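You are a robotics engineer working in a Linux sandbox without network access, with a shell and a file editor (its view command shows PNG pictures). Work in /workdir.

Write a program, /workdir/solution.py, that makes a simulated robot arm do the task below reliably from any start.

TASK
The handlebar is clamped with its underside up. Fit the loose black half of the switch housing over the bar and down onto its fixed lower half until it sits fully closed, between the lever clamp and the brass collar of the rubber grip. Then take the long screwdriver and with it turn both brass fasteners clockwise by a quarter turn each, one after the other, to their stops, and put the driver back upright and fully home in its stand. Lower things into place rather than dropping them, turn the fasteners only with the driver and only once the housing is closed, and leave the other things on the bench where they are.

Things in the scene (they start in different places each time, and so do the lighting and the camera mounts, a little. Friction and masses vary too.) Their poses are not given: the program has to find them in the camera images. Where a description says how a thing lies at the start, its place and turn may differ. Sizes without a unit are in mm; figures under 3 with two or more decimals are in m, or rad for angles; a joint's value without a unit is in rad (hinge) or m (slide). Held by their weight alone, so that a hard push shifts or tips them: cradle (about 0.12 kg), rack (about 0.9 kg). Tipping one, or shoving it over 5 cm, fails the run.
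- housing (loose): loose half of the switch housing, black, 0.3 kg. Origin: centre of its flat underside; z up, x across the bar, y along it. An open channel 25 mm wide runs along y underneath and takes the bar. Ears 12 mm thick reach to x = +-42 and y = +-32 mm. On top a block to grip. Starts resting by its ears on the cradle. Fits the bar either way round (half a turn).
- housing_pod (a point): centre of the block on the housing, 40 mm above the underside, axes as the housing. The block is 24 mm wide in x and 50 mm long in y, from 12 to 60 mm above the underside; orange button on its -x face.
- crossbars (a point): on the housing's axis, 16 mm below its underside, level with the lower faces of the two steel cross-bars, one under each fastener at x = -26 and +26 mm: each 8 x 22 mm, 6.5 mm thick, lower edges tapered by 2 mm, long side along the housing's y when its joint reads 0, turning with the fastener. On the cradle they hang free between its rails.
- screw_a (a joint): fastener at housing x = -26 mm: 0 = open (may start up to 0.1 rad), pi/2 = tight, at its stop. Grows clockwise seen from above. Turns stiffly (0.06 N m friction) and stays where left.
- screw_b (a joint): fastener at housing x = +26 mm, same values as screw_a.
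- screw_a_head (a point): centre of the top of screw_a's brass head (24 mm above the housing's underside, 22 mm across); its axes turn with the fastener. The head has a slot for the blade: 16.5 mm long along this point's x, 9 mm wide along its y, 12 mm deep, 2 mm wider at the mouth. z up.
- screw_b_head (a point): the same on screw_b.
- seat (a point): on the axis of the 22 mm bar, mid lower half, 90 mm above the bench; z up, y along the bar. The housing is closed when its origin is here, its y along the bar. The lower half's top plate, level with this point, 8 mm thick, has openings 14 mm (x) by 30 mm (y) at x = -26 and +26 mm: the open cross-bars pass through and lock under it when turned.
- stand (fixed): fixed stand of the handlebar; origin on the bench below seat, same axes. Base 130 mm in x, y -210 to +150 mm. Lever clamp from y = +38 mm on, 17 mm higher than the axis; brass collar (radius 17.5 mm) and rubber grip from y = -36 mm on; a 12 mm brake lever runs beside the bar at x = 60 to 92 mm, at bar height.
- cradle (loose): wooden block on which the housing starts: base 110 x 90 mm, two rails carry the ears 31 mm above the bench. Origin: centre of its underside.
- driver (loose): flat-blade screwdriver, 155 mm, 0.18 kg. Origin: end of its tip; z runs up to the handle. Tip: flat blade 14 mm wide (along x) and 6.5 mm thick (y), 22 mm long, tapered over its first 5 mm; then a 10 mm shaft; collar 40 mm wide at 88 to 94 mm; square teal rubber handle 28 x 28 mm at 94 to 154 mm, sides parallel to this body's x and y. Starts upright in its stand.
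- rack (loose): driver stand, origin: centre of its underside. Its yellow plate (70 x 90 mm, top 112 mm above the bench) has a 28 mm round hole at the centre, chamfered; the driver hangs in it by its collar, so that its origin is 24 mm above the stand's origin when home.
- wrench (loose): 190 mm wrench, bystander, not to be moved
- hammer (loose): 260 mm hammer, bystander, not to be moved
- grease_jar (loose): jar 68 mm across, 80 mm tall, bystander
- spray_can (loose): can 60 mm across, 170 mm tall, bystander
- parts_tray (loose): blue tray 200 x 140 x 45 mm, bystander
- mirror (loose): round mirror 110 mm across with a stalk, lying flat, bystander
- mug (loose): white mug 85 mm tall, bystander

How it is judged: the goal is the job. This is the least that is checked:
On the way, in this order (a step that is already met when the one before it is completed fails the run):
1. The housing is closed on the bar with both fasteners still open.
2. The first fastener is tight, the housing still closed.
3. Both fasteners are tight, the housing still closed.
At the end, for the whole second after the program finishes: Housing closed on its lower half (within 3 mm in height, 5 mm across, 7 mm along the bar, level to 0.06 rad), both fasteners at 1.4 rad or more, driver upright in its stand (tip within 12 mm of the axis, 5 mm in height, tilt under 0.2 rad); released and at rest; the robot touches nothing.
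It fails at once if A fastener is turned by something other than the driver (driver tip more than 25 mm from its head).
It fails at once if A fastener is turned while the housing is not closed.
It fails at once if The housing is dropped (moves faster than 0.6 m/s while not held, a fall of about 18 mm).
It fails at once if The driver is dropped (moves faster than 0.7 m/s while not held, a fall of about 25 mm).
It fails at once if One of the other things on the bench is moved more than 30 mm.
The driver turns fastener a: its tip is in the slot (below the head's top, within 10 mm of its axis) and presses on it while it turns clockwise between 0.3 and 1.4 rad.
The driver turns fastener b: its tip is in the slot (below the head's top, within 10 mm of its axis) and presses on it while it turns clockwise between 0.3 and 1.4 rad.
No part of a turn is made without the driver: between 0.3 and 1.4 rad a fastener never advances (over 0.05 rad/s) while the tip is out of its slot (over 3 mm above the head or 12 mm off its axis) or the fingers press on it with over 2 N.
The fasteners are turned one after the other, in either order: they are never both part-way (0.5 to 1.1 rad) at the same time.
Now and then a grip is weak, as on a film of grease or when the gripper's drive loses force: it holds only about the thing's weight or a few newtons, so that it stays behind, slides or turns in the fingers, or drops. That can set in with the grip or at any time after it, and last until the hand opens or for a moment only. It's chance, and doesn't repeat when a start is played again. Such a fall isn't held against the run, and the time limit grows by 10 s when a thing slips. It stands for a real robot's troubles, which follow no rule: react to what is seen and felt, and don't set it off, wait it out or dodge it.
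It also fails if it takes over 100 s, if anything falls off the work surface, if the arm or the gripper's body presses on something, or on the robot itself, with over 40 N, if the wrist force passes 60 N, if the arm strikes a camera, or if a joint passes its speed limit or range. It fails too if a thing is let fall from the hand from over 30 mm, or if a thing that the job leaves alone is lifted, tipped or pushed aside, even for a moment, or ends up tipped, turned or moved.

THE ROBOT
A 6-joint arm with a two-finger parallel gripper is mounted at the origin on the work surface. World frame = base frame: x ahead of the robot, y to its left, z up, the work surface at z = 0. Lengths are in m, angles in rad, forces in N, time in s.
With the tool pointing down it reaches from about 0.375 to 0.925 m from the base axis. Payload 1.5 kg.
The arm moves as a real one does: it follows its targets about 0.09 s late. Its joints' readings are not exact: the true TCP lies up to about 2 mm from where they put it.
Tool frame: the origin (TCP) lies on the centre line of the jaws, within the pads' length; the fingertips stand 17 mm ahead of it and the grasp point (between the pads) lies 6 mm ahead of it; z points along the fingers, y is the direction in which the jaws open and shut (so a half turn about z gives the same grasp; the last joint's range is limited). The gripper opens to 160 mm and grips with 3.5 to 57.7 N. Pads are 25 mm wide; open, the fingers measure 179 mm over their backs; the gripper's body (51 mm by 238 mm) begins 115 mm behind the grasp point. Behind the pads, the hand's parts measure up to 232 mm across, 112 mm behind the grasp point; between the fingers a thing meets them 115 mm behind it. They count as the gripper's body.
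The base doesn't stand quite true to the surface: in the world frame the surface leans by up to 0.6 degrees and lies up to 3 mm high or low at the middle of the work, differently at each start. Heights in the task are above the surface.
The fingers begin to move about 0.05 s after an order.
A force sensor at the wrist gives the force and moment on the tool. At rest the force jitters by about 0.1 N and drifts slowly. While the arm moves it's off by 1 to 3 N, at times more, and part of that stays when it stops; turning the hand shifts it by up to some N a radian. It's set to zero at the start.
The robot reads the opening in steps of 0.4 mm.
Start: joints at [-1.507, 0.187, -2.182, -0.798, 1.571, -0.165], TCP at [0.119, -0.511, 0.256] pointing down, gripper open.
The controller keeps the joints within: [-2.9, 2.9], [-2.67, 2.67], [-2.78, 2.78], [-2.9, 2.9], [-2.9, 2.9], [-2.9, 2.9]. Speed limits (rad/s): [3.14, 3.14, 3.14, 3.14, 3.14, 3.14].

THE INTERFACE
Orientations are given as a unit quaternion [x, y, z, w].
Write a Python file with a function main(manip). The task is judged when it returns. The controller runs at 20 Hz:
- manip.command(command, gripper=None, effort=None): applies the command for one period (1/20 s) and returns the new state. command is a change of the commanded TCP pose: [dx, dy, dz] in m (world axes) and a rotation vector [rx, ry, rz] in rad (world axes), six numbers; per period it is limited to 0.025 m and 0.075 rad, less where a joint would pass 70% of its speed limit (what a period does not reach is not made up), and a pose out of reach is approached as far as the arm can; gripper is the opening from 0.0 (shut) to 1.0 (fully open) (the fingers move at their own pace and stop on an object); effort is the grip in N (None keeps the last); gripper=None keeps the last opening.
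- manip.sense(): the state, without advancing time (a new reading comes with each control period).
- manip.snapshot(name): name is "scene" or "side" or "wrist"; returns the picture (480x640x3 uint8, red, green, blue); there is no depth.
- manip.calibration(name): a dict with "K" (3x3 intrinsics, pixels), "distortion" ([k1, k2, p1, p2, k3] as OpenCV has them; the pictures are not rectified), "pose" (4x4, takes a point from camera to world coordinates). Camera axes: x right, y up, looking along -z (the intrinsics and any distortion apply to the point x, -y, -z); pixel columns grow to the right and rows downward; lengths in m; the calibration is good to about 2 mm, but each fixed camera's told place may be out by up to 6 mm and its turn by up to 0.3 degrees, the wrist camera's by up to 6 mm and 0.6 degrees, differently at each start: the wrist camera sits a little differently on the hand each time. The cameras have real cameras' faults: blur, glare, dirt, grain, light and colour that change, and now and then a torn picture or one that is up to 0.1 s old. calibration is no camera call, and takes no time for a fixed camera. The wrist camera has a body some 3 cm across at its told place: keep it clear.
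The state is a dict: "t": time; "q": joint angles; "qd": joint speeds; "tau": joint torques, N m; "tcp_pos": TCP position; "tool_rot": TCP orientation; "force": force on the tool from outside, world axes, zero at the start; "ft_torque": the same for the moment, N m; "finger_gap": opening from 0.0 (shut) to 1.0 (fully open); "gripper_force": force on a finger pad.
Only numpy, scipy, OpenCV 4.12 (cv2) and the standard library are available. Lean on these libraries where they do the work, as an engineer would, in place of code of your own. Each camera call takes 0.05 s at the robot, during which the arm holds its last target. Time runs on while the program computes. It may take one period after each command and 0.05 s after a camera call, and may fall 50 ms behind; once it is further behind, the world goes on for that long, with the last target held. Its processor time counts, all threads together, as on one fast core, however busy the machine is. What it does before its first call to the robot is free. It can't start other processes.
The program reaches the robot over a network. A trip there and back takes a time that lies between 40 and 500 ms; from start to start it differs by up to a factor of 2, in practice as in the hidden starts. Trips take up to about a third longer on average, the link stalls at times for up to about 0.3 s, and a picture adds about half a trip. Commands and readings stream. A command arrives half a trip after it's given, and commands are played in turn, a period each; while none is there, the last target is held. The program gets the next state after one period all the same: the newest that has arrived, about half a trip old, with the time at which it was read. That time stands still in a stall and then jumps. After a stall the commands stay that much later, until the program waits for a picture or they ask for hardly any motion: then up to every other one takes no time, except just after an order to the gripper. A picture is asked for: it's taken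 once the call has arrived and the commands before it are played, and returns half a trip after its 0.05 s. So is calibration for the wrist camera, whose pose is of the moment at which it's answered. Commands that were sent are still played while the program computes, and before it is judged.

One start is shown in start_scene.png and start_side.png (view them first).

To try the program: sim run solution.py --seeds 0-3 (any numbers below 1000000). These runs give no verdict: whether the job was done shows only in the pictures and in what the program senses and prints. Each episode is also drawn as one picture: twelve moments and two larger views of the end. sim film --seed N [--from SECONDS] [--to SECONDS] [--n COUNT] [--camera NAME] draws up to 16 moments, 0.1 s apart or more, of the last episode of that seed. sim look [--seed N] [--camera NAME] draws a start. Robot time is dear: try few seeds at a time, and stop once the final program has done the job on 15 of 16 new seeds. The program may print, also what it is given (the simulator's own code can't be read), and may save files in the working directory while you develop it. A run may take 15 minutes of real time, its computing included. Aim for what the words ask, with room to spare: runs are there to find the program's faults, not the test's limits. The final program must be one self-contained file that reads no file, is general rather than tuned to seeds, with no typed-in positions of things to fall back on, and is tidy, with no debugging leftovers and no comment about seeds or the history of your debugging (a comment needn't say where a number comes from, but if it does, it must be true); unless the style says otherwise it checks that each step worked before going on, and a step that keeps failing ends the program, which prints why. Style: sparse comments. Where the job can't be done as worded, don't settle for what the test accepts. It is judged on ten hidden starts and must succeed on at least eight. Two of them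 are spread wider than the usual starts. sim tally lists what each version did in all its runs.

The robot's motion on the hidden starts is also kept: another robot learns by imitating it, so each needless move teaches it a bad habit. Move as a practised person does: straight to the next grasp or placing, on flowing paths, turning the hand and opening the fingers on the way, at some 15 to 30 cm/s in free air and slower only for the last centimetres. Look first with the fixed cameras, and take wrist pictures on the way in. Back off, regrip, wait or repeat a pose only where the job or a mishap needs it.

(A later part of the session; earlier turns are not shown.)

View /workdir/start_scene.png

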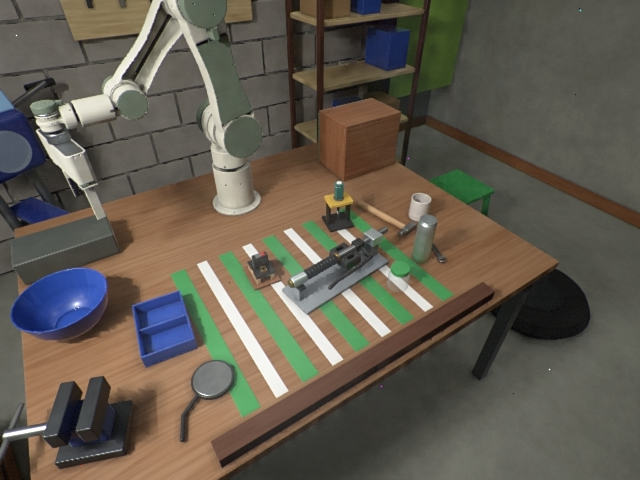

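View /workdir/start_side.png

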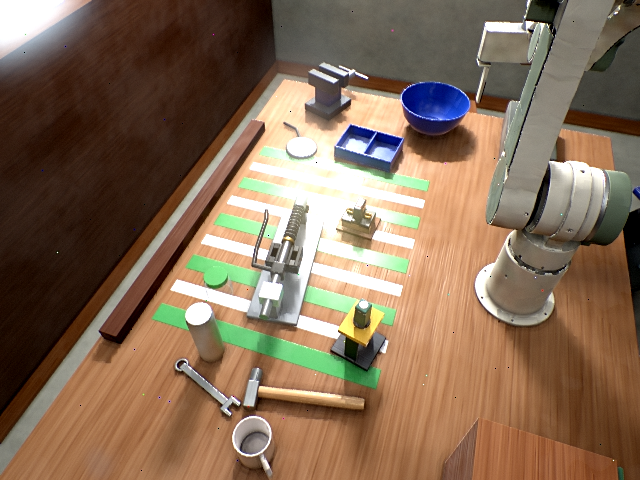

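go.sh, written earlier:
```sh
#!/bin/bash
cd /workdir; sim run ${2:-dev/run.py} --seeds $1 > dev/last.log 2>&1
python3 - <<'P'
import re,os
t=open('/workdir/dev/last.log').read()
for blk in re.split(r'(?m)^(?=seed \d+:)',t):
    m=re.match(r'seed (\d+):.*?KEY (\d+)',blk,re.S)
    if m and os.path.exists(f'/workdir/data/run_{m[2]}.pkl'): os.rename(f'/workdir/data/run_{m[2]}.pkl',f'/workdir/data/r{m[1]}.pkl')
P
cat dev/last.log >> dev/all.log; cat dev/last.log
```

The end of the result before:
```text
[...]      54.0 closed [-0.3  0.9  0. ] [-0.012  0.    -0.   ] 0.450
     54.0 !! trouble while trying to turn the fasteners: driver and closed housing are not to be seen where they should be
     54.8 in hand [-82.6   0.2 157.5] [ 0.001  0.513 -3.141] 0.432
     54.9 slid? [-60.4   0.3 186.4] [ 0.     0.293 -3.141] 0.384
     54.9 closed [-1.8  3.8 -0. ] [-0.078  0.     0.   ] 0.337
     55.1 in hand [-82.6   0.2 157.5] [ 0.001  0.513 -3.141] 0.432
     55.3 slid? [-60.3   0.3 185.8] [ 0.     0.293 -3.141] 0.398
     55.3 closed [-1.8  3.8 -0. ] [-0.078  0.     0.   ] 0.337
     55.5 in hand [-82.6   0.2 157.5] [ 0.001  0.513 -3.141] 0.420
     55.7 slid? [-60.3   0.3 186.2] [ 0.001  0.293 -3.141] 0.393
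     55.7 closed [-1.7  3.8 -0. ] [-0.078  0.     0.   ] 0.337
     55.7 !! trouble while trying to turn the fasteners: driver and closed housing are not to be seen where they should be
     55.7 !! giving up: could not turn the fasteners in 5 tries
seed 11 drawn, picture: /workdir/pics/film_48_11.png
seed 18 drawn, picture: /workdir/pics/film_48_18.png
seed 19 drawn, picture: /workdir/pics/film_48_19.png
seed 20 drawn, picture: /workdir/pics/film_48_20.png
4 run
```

```bash
cd /workdir && cat -n solution.py | sed -n 1,480p
```

```bash
cd /workdir && cat -n solution.py | sed -n 480,1000p
```

```bash
cd /workdir/dev && ls; cat go.sh; cat run.py; cat inj.py; cat plan.py; cat tr.py; cat ed.py; cat last.log | tail -80
```

```text
     1	"""Close the switch housing on the handlebar, lock both fasteners with the driver and put the driver back."""
     2	import cv2
     3	import numpy as np
     4	from scipy.spatial.transform import Rotation
     5	
     6	MM = 1e-3
     7	DT = 0.05
     8	UP = np.array([0.0, 0.0, 1.0])
     9	DOWN = np.diag([1.0, -1.0, -1.0])
    10	STROKE = 0.160
    11	STOP_TORQUE = 0.15  # well over a fastener's friction
    12	INNER_REACH = 0.385
    13	BUMP = 30.0
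    14	BLOOM = 0.4  # pixels by which bright areas may spread over an edge
    15	
    16	
    17	class Mishap(Exception):
    18	    """A step did not work; it may be tried again."""
    19	
    20	
    21	class GiveUp(Exception):
    22	    """The job cannot be finished."""
    23	
    24	
    25	# Geometry
    26	
    27	def frame(pos=(0, 0, 0), yaw=0.0, rot=None):
    28	    T = np.eye(4)
    29	    T[:3, :3] = Rotation.from_rotvec([0, 0, yaw]).as_matrix() if rot is None else rot
    30	    T[:3, 3] = pos
    31	    return T
    32	
    33	
    34	def twisted(twist):
    35	    return frame(twist[:3], rot=Rotation.from_rotvec(twist[3:]).as_matrix())
    36	
    37	
    38	def apply(T, points):
    39	    return np.asarray(points, float) @ T[:3, :3].T + T[:3, 3]
    40	
    41	
    42	def heading(T):
    43	    return np.arctan2(T[1, 0], T[0, 0])
    44	
    45	
    46	def tilt(T):
    47	    return np.arccos(min(abs(T[2, 2]), 1.0))
    48	
    49	
    50	def wrap(angle, period=2 * np.pi):
    51	    return (angle + period / 2) % period - period / 2
    52	
    53	
    54	def turns(step, span=2 * np.pi, about=0.0):
    55	    return about + np.arange(-span / 2, span / 2, step)
    56	
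    57	
    58	def to_pose(goal):
    59	    """A goal is the tool's place, its lean about x and y, and its yaw."""
    60	    return twisted([*goal[:5], 0]) @ frame(yaw=goal[5]) @ frame(rot=DOWN)
    61	
    62	
    63	def to_goal(pose, near):
    64	    axis = np.cross(UP, -pose[:3, 2])
    65	    lean = axis / max(np.linalg.norm(axis), 1e-9) * np.arccos(np.clip(-pose[2, 2], -1, 1))
    66	    yaw = heading(Rotation.from_rotvec(-lean).as_matrix() @ pose[:3, :3])
    67	    return np.r_[pose[:3, 3], lean[:2], near + wrap(yaw - near)]
    68	
    69	
    70	def upright(pos, yaw):
    71	    return np.r_[pos, 0, 0, yaw]
    72	
    73	
    74	def raised(goal, height):
    75	    return goal + [0, 0, height, 0, 0, 0]
    76	
    77	
    78	# Models, in mm
    79	
    80	def line(a, b, facing=(0, 0, 0)):
    81	    """An edge; it counts only for cameras on the side that facing points to."""
    82	    return [(a, b, facing)]
    83	
    84	
    85	def rect(x0, x1, y0, y1):
    86	    return [(x0, y0), (x1, y0), (x1, y1), (x0, y1)]
    87	
    88	
    89	def ring(radius):
    90	    return [(radius * np.cos(a), radius * np.sin(a)) for a in np.arange(12) * np.pi / 6]
    91	
    92	
    93	def outline(corners, top, bottom=None):
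    94	    """A flat polygon, or the silhouette of an upright prism."""
    95	    edges = []
    96	    for a, b in zip(corners, corners[1:] + corners[:1]):
    97	        out = np.array([b[1] - a[1], a[0] - b[0], 0])
    98	        if bottom is None:
    99	            edges += line((*a, top), (*b, top))
   100	        else:
   101	            edges += line((*a, top), (*b, top), -out) + line((*a, bottom), (*b, bottom), out)
   102	    return edges
   103	
   104	
   105	def patch(tone, weight, xs, ys, z):
   106	    return [(x, y, z, tone, weight / (len(xs) * len(ys))) for x in xs for y in ys]
   107	
   108	
   109	class Model:
   110	    """Edges that show in pictures, boxes that hide them, and spots of telling tone."""
   111	
   112	    def __init__(self, edges, solids=(), tones=(), step=2.0):
   113	        self.edges = np.array(edges, float) * MM
   114	        self.solids = np.array(solids, float).reshape(-1, 3, 2) * MM
   115	        self.tones = np.array(tones, float).reshape(-1, 5) * [MM, MM, MM, 1, 1]
   116	        self.points, self.along, self.facing = self.samples(step * MM)
   117	
   118	    def samples(self, step):
   119	        rows = []
   120	        for a, b, facing in self.edges:
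   121	            length = np.linalg.norm(b - a)
   122	            n = max(1, round(length / step))
   123	            rows += [(a + (i + 0.5) / n * (b - a), (b - a) / length, facing) for i in range(n)]
   124	        return np.array(rows).transpose(1, 0, 2)
   125	
   126	    def hides(self, eye, points):
   127	        ray = points - eye
   128	        ray = np.where(np.abs(ray) < 1e-9, 1e-9, ray)
   129	        t = (self.solids[None] - eye[:, None]) / ray[:, None, :, None]
   130	        enter, leave = np.minimum(t[..., 0], t[..., 1]).max(2), np.maximum(t[..., 0], t[..., 1]).min(2)
   131	        end = 1 - 2.5 * MM / np.linalg.norm(ray, axis=1, keepdims=True)
   132	        return ((enter < leave) & (enter < end) & (leave > 0)).any(1)
   133	
   134	    def shown(self, view, pose):
   135	        eye = apply(np.linalg.inv(pose), view.pose[:3, 3])
   136	        return (view.sees(apply(pose, self.points)) & ~self.hides(eye, self.points)
   137	                & (((eye - self.points) * self.facing).sum(1) >= 0))
   138	
   139	
   140	DARK, YELLOW, RED, TEAL, BLUE = range(2, 7)
   141	EARS = outline(rect(-42, 42, -32, 32), 12, 0)
   142	HOUSING = Model(
   143	    EARS + outline(rect(-9, 9, -15.6, 3.6), 59.7) + outline(rect(-8.5, 8.5, 3.6, 15.2), 61)[1:],
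   144	    [(-41.5, 41.5, -31.5, 31.5, 0.5, 12), (-12.5, 12.5, -25.5, 25.5, 12, 60), (-15, -12, -13, 13, 42, 52),
   145	     (-37, 37, -9, 9, 12, 24)],
   146	    patch(DARK, 0.5, (-36, -22, 22, 36), (-24, 24), 12) + patch(RED, 0.15, (-4, 4), (10,), 60)
   147	    + patch(YELLOW, 0.2, (-30, 30), (-7, 7), 22))
   148	CRADLED = Model(
   149	    EARS + outline(rect(-55, 55, -45, 45), -23), (),
   150	    patch(DARK, 0.8, (-36, -18, 0, 18, 36), (-24, 24), 12) + patch(DARK, 0.3, (0,), (-20, -8, 20), 45)
   151	    + patch(DARK, -0.25, (-56, 56), (-30, 0, 30), -5) + patch(DARK, -0.25, (-30, 0, 30), (-48, 48), -5)
   152	    + patch(RED, 0.4, (0,), (10,), 60) + patch(BLUE, -0.6, (-36, 0, 36), (-24, 24), 12))
   153	BLOCK = Model(EARS, [(-15, 15, -25, 25, 26, 61)])
   154	HEAD = Model([edge for s in (-1, 1) for edge in
   155	              line((-7, 9 * s, 0), (7, 9 * s, 0)) + line((-7, 5 * s, 0), (7, 5 * s, 0))
   156	              + line((11 * s, -6, 0), (11 * s, 6, 0))], step=1)
   157	SEAT = Model(
   158	    outline(rect(19, 33, -15, 15), 0) + outline(rect(-33, -19, -15, 15), 0) + outline(rect(-42, 42, -32, 32), 0),
   159	    [(-11, 11, -36, 190, -11, 11), (-17, 17, 38, 72, -17, 17), (-17, 17, -220, -36, -15, 15)],
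   160	    patch(DARK, 0.3, (-26, 26), (-10, 0, 10), 0) + patch(YELLOW, 0.2, (-8, 0, 8), (-40,), 12))
   161	STAND = Model(
   162	    outline(rect(-65, 65, -210, 150), -82) + outline(rect(-23, 23, 100, 144), 22), (),
   163	    patch(DARK, 0.3, (0,), range(-160, -50, 15), 0) + patch(DARK, 0.3, (-30, 30), (-22, 0, 22), 0)
   164	    + patch(DARK, 0.1, (0,), (48, 62), 0) + patch(DARK, 0.3, (77,), range(-105, 0, 20), 0)
   165	    + patch(DARK, -0.2, (0,), (-195, 122), 15) + patch(YELLOW, 0.1, (0,), (-40,), 8))
   166	PLATE = Model(outline(rect(-35, 35, -45, 45), 0, -8), [(-19, 19, -19, 19, 0, 66)],
   167	              patch(YELLOW, 0.15, (-28, 28), (-38, -12, 12, 38), 0))
   168	RACK = Model(
   169	    outline(rect(-35, 35, -45, 45), 0), (),
   170	    patch(YELLOW, 0.9, (-26, 26), (-36, -12, 12, 36), 0) + patch(TEAL, 0.6, (0,), (0,), 36)
   171	    + patch(DARK, 0.4, (-30, 30), (-35, 0, 35), -104))
   172	DRIVER = Model(
   173	    outline(rect(-13.8, 13.8, -13.8, 13.8), 151, 95) + outline(ring(9.7), 155, 153.5) + outline(ring(20), 94, 88),
   174	    [(-13, 13, -13, 13, 94, 151), (-19.7, 19.7, -4, 4, 88.5, 94), (-18.3, 18.3, -8, 8, 88.5, 94)],
   175	    patch(TEAL, 0.3, (-11, 11), (-11, 11), 154))
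   176	CAP = Model(outline(ring(9.7), 155) + outline(rect(-13.8, 13.8, -13.8, 13.8), 151), (),
   177	            patch(TEAL, 0.3, (-11, 11), (-11, 11), 154))
   178	BLADES = [Model(outline(rect(-x, x, -y, y), 3), step=0.5) for x, y in ((7, 3.25), (3.25, 7))]
   179	
   180	
   181	def hand_model(gap, solid):
   182	    g = gap / 2 / MM
   183	    edges = line((25.4, -35, -118.2), (25.4, 35, -118.2))
   184	    solids = [(-25.5, 26.5, -119, 119, -170, -117)]
   185	    for s, tip, far in ((-1, 0, 0), (1, 0.4, 0.8)):
   186	        edges += (line((10, s * (g + tip), 17), (-10, s * (g + tip), 17))
   187	                  + line((-11.3, s * (g + far), 13), (-11.3, s * (g + far), -42))
   188	                  + line((10, s * (g + 2.7), -49.5), (-10, s * (g + 2.7), -49.5))
   189	                  + line((11.6, s * (g + 2.7), 13), (11.6, s * (g + 2.7), -42))
   190	                  + line((12.4, s * (g + 9.05), 14), (12.4, s * (g + 11), -75))
   191	                  + line((12.4, s * (g + 4.5), 17.9), (12.4, s * (g + 8.5), 17.9)))
   192	        solids += [(-13.5, 13.5, *sorted((s * (g - 1), s * (g + 12))), -117, 19),
   193	                   (-14, 14, *sorted((s * g, s * (g + 75))), -117, -88)]
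   194	    return Model(edges, solids, step=50) if solid else Model(edges, step=2.5)
   195	
   196	
   197	# Vision
   198	
   199	def structure(image):
   200	    """Products of the colour gradients along columns (u) and rows (v): uu, vv, uv."""
   201	    u, v = (cv2.Sobel(image, cv2.CV_32F, *order, scale=1 / 8) for order in ((1, 0), (0, 1)))
   202	    return [cv2.transform(p, np.ones((1, 3))) for p in (u * u, v * v, u * v)]
   203	
   204	
   205	class View:
   206	    """A rectified picture, its camera's pose, and the (model, pose) pairs that screen parts of it."""
   207	
   208	    def __init__(self, picture, K, pose, screens=()):
   209	        median = cv2.medianBlur(picture, 3)
   210	        clean = np.where(cv2.absdiff(picture, median) > 40, median, picture)
   211	        self.image = cv2.GaussianBlur(clean.astype(np.float32), (0, 0), 0.7)
   212	        self.K, self.pose, self.screens = K, pose, list(screens)
   213	        self.directions = {}
   214	
   215	    def project(self, points):
   216	        c = (points - self.pose[:3, 3]) @ self.pose[:3, :3] @ self.K.T
   217	        return c[..., :2] / np.maximum(c[..., 2:], 1e-3)
   218	
   219	    def sees(self, points):
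   220	        uv = self.project(points)
   221	        seen = ((uv > 4) & (uv < np.array(self.image.shape[1::-1]) - 5)).all(1)
   222	        for model, pose in self.screens:
   223	            inverse = np.linalg.inv(pose)
   224	            seen &= ~model.hides(apply(inverse, self.pose[:3, 3]), apply(inverse, points))
   225	        return seen
   226	
   227	    def layer(self, corner, cell, shape, z):
   228	        """Maps of edge direction and of each tone, as if all that is seen lay at height z."""
   229	        plane = np.array([[0, cell, corner[0]], [cell, 0, corner[1]], [0, 0, z], [0, 0, 1]])
   230	        top = cv2.warpPerspective(self.image, self.K @ np.linalg.inv(self.pose)[:3] @ plane, shape[::-1],
   231	                                  flags=cv2.INTER_LINEAR | cv2.WARP_INVERSE_MAP, borderMode=cv2.BORDER_REPLICATE)
   232	        rows, cols = np.mgrid[3:shape[0]:6, 3:shape[1]:6]
   233	        grid = np.c_[corner + cell * np.c_[rows.ravel(), cols.ravel()], np.full(rows.size, z)]
   234	        seen = cv2.resize(self.sees(grid).reshape(rows.shape).astype(np.float32), shape[::-1])
   235	        r, g, b = cv2.split(top)
   236	        light = np.maximum(np.maximum(r, g), b)
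   237	        around = (round(0.15 / cell) | 1,) * 2
   238	        mean = cv2.blur(light, around)
   239	        spread = cv2.blur(np.abs(light - mean), around) + 0.05 * mean + 2
   240	        yy, xx, xy = structure(top)
   241	        norm = xx + yy + (0.3 * spread) ** 2
   242	        maps = [(xx - yy) / norm, 2 * xy / norm, np.tanh((mean - light) / (2 * spread))]
   243	        for hue in (np.minimum(r, g) - b, r - g - 2 * np.maximum(g - b, 0),
   244	                    np.minimum(g, b) - r - 0.6 * np.abs(g - b), b - np.maximum(r, g)):
   245	            hue = hue / (mean + 10)
   246	            maps.append(np.clip((hue - np.maximum(cv2.blur(hue, around), -0.05)) / 0.2, 0, 1))
   247	        return np.array(maps) * seen
   248	
   249	    def agreement(self, model, poses, blur=1.0):
   250	        """How well the picture's edges run along the model's, for each of several nearby poses."""
   251	        if blur not in self.directions:
   252	            uu, vv, uv = structure(self.image)
   253	            maps = cv2.merge([(uu - vv) / (uu + vv + 30), 2 * uv / (uu + vv + 30)])
   254	            self.directions[blur] = cv2.GaussianBlur(maps, (0, 0), blur)
   255	        poses = np.asarray(poses)
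   256	        seen = model.shown(self, poses[len(poses) // 2])
   257	        if not seen.any():
   258	            return np.zeros(len(poses))
   259	        turn = poses[:, :3, :3].transpose(0, 2, 1)
   260	        points = model.points[seen] @ turn + poses[:, None, :3, 3]
   261	        at = self.project(points)
   262	        along = self.project(points + 1e-4 * model.along[seen] @ turn) - at
   263	        twice = 2 * np.arctan2(along[..., 1], along[..., 0], dtype=np.float32)
   264	        found = cv2.remap(self.directions[blur], at.astype(np.float32), None, cv2.INTER_LINEAR)
   265	        return -(found[..., 0] * np.cos(twice) + found[..., 1] * np.sin(twice)).mean(1)
   266	
   267	    def edges_near(self, uv, normal, reach):
   268	        """The likeliest edge along each normal: its offset, how clear it is, and which side is brighter."""
   269	        s = np.arange(-reach - 1.5, reach + 1.6, 0.5)
   270	        side = np.arange(-2, 3)[:, None, None] * (normal[:, ::-1] * [-1, 1])
   271	        at = (uv + side).reshape(-1, 1, 2) + s[:, None] * np.tile(normal, (5, 1))[:, None]
   272	        profile = cv2.remap(self.image, at.astype(np.float32), None, cv2.INTER_LINEAR, borderMode=cv2.BORDER_REPLICATE)
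   273	        profile = profile.reshape(5, len(uv), len(s), 3).mean(0)
   274	        change = profile[:, 2:] - profile[:, :-2]
   275	        slope = np.linalg.norm(change, axis=2)
   276	        before, here, after = slope[:, :-2], slope[:, 1:-1], slope[:, 2:]
   277	        s = s[2:-2]
   278	        merit = ((here >= after) & (here > before)) * np.sqrt(here) * np.exp(-(s / reach) ** 2)
   279	        pick = np.arange(len(uv)), merit.argmax(1)
   280	        a, b, c = before[pick], here[pick], after[pick]
   281	        offset = s[pick[1]] + np.clip(0.25 * (a - c) / np.minimum(a - 2 * b + c, -1e-6), -0.5, 0.5)
   282	        return offset, (merit[pick] > 0) * np.clip((b - 2) / 10, 0, 1), np.tanh(change[:, 1:-1][pick].sum(1) / 30)
   283	
   284	    def refine(self, model, guess, sigma, pivot=(0, 0, 0), reaches=(5, 3, 2, 2), start=np.zeros(6)):
   285	        """Fit the model's edges, held to the guess by sigma about pivot: (pose, share of its edges found)."""
   286	        def moved():
   287	            return guess @ frame(pivot) @ twisted(twist) @ frame(np.negative(pivot))
   288	
   289	        twist, hold = np.array(start, float), 1 / np.square([*sigma, BLOOM])
   290	        for reach in reaches:
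   291	            pose = moved()
   292	            seen = model.shown(self, pose)
   293	            if seen.sum() < 12:
   294	                return guess, 0.0
   295	            points = apply(pose, model.points[seen])
   296	            uv = self.project(points)
   297	            along = self.project(points + 1e-4 * model.along[seen] @ pose[:3, :3].T) - uv
   298	            normal = along[:, ::-1] * [-1, 1] / (np.linalg.norm(along, axis=1, keepdims=True) + 1e-12)
   299	            offset, clear, brighter = self.edges_near(uv, normal, reach)
   300	            shift = ((self.project(points + 1e-5 * pose[:3, :3].T[:, None]) - uv) * normal).sum(2).T / 1e-5
   301	            J = np.c_[shift, np.cross(model.points[seen] - pivot, shift), brighter]
   302	            step = np.zeros(7)
   303	            for scale in np.geomspace(reach, reach / 4, 6):
   304	                w = 0.5 * clear / (1 + ((offset - J @ step) / scale) ** 2) ** 2
   305	                step = np.linalg.solve(J.T @ (J * w[:, None]) + np.diag(hold), J.T @ (w * offset) - hold * [*twist, 0])
   306	            twist += step[:6]
   307	        return moved(), float(np.mean((np.abs(offset - J @ step) < 1) & (clear > 0.15)))
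   308	
   309	
   310	def search(views, model, centre, half, cell, yaws, allowed=None, rest=np.eye(3)):
   311	    """Best match of a model over the level places around centre and over yaws: (pose, score)."""
   312	    points, along, facing = model.samples(4 * cell) @ rest.T
   313	    flat = (np.abs(along[:, 2]) < 0.5) & ((points * facing).sum(1) <= 0)
   314	    angle = np.arctan2(along[flat, 1], along[flat, 0]) + np.pi / 2
   315	    points = np.vstack([points[flat], model.tones[:, :3] @ rest.T])
   316	    levels, level = np.unique(np.round(points[:, 2] / max(2 * cell, 5 * MM)), return_inverse=True)
   317	    pad = int(np.hypot(*points[:, :2].T).max() / cell) + 2
   318	    n = np.round(np.broadcast_to(half, 2) / cell).astype(int)
   319	    corner, (rows, cols) = centre[:2] - (n + pad) * cell, 2 * n + 1
   320	    heights = [centre[2] + points[level == k, 2].mean() for k in range(len(levels))]
   321	    stacks = [[view.layer(corner, cell, (rows + 2 * pad, cols + 2 * pad), z) for z in heights] for view in views]
   322	    places = np.moveaxis(np.mgrid[-n[0]:n[0] + 1, -n[1]:n[1] + 1], 0, -1) * cell + centre[:2]
   323	    barred = 0 if allowed is None else np.where(allowed(places), 0, 9)
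   324	    best = None, -np.inf
   325	    for yaw in yaws:
   326	        turn = frame(yaw=yaw)
   327	        cells = np.round(apply(turn, points)[:, :2] / cell).astype(int) + pad
   328	        twice = 2 * (angle + yaw)
   329	        terms = [((0, c), (1, s)) for c, s in zip(np.cos(twice) / len(angle), np.sin(twice) / len(angle))]
   330	        terms += [((int(tone), weight),) for tone, weight in model.tones[:, 3:]]
   331	        score = np.zeros((rows, cols), np.float32)
   332	        for layers in stacks:
   333	            match = np.zeros_like(score)
   334	            for (i, j), k, pairs in zip(cells, level, terms):
   335	                for tone, weight in pairs:
   336	                    cv2.scaleAdd(layers[k][tone, i:i + rows, j:j + cols], weight, match, match)
   337	            score += (match + cv2.dilate(match, None)) / (2 * len(views))  # cameras may disagree by a cell
   338	        score -= barred
   339	        at = np.unravel_index(score.argmax(), score.shape)
   340	        if score[at] > best[1]:
   341	            best = frame([*places[at], centre[2]], rot=turn[:3, :3] @ rest), float(score[at])
   342	    return best
   343	
   344	
   345	def find_on_bench(views, model, height, yaws, allowed):
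   346	    def reachable(places):
   347	        return (np.abs(np.linalg.norm(places, axis=-1) - 0.63) < 0.30) & allowed(places)
   348	
   349	    pose, _ = search(views, model, np.array([0.58, 0, height]), (0.32, 0.5), 6 * MM, yaws, reachable)
   350	    return search(views, model, pose[:3, 3], 0.012, 3 * MM, turns(0.03, 0.3, heading(pose)))[0]
   351	
   352	
   353	def spot(views, tone, centre, half, size):
   354	    """Where around centre a tone shows most strongly over an area of the given size: (place, strength)."""
   355	    cell = 3 * MM
   356	    n = np.round(np.broadcast_to(half, 2) / cell).astype(int)
   357	    corner = centre[:2] - n * cell
   358	    strength = sum(view.layer(corner, cell, tuple(2 * n + 1), centre[2])[tone] for view in views)
   359	    strength = cv2.GaussianBlur(strength, (0, 0), size / 3 / cell)
   360	    return np.r_[corner + cell * np.array(np.unravel_index(strength.argmax(), strength.shape)), centre[2]], strength.max()
   361	
   362	
   363	def standing(across, height):
   364	    """How far a thing that stands on the level may be from a guess."""
   365	    return [across, across, height, 0.005, 0.005, 0.1]
   366	
   367	
   368	def fit_askew(view, model, guesses, pivot):
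   369	    """The best fit from several rough guesses at a thing that may lie tilted."""
   370	    fits = []
   371	    for pose in guesses:
   372	        for reaches in ((10, 7, 5), (5, 3, 2), (3, 2, 2)):
   373	            pose, share = view.refine(model, pose, [5 * MM, 5 * MM, 10 * MM, 0.1, 0.1, 0.1], pivot, reaches)
   374	        fits.append((pose, share))
   375	    return max(fits, key=lambda fit: fit[1])
   376	
   377	
   378	# The robot
   379	
   380	class Robot:
   381	    def __init__(self, manip):
   382	        self.manip = manip
   383	        cal = manip.calibration("wrist")
   384	        self.state = manip.sense()
   385	        self.K = cal["K"]
   386	        self.told = np.linalg.inv(self.pose) @ (cal["pose"] * [1, -1, -1, 1])
   387	        self.camera = self.told
   388	        self.goal = to_goal(self.pose, self.state["q"][0] - self.state["q"][5])
   389	        self.held_gap, self.effort = None, 0.0
   390	        self.fresh, self.seen_from, self.tare = True, self.pose, np.zeros(3)
   391	
   392	    @property
   393	    def pose(self):
   394	        return frame(self.state["tcp_pos"], rot=Rotation.from_quat(self.state["tool_rot"]).as_matrix())
   395	
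   396	    @property
   397	    def gap(self):
   398	        return self.state["finger_gap"] * STROKE
   399	
   400	    @property
   401	    def firm(self):
   402	        return abs(self.gap - self.held_gap) < 2 * MM and self.state["gripper_force"] > 0.5 * self.effort
   403	
   404	    def step(self, goal, gap=None, effort=None):
   405	        turn = Rotation.from_matrix(to_pose(goal)[:3, :3] @ to_pose(self.goal)[:3, :3].T).as_rotvec()
   406	        before = self.state["t"]
   407	        self.state = self.manip.command(np.r_[goal[:3] - self.goal[:3], turn],
   408	                                        gripper=None if gap is None else gap / STROKE, effort=effort)
   409	        self.goal, self.fresh = np.array(goal, float), self.state["t"] > before
   410	        if self.held_gap is not None and self.gap < self.held_gap - 5 * MM:
   411	            self.held_gap = None
   412	            raise Mishap("it slipped out of the fingers")
   413	
   414	    def glide(self, *legs, gap=None, ease=0.45):
   415	        """Follow (goal, speed) legs as one flowing move."""
   416	        knots, times = [self.goal], [0.0]
   417	        for goal, speed in legs:
   418	            change = goal - knots[-1]
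   419	            times.append(times[-1] + max(np.linalg.norm(change[:3]) / speed, np.linalg.norm(change[3:]) / 1.3, DT))
   420	            knots.append(goal)
   421	        window = np.hanning(round(ease / DT) + 2)[1:-1]
   422	        at = np.arange(2 - len(window), np.ceil(times[-1] / DT) + len(window)) * DT
   423	        path = [np.convolve(np.interp(at, times, k), window / window.sum(), "valid") for k in np.transpose(knots)]
   424	        path = np.transpose(path)
   425	        for i, goal in enumerate(path):
   426	            self.step(goal, gap if i == 0 else None)
   427	            if i > 5 and np.linalg.norm(self.state["force"]) > BUMP:
   428	                for back in path[max(i - 9, 0):i][::-3]:
   429	                    self.step(back)
   430	                raise Mishap("the hand or its load bumped into something")
   431	
   432	    def travel(self, goal, height, gap=None):
   433	        """Rise to height if lower, cross the bench outside the arm's inner reach, and come down to goal."""
   434	        start, span = self.goal, np.linalg.norm(goal[:2] - self.goal[:2])
   435	        legs = [(np.r_[start[:2], height - 0.01, start[3:]], 0.2)] if start[2] < height - 0.015 else []
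   436	        if span > 0.06:
   437	            nearest = -start[:2] @ (goal - start)[:2] / span ** 2
   438	            inside = 0 < nearest < 1 - 0.05 / span and np.linalg.norm((start + nearest * (goal - start))[:2]) < INNER_REACH
   439	            for share in [nearest] * int(inside) + [1 - 0.04 / span] * int(goal[2] < height - 0.005):
   440	                via = start + share * (goal - start)
   441	                via[:3] = *via[:2] * max(1, INNER_REACH / np.linalg.norm(via[:2])), max(via[2], height)
   442	                legs.append((via, 0.28))
   443	        self.glide(*legs, (goal, 0.18 if goal[2] < height - 0.005 else 0.26), gap=gap)
   444	        self.settle()
   445	
   446	    def settle(self):
   447	        recent = []
   448	        for _ in range(30):
   449	            self.step(self.goal)
   450	            if self.fresh:
   451	                recent.append(to_goal(self.pose, self.goal[5]))
   452	            if len(recent) >= 3:
   453	                moved = np.ptp(recent[-3:], axis=0)
   454	                if np.linalg.norm(moved[:3]) < 0.6 * MM and np.linalg.norm(moved[3:]) < 0.004:
   455	                    return
   456	
   457	    def rebase(self):
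   458	        """At rest in free air, count further moves from where the tool really is."""
   459	        self.goal = to_goal(self.pose, self.goal[5])
   460	
   461	    def grasp(self, width, effort):
   462	        self.step(self.goal, 0.0, effort)
   463	        gaps = []
   464	        for _ in range(40):
   465	            self.step(self.goal)
   466	            if self.fresh:
   467	                gaps.append(self.gap)
   468	            if len(gaps) > 1 and self.state["gripper_force"] > 0.3 and abs(gaps[-1] - gaps[-2]) < 0.5 * MM:
   469	                break
   470	        if abs(self.gap - width) > 4 * MM:
   471	            raise Mishap(f"the fingers closed to {self.gap / MM:.0f} mm instead of {width / MM:.0f} mm")
   472	        if self.state["gripper_force"] < 0.5 * effort:
   473	            raise Mishap("the grip is weak")
   474	        self.held_gap, self.effort = self.gap, effort
   475	
   476	    def release(self, gap):
   477	        self.held_gap = None
   478	        self.step(self.goal, gap)
   479	        for _ in range(40):
   480	            if self.gap > gap - 2 * MM:
```

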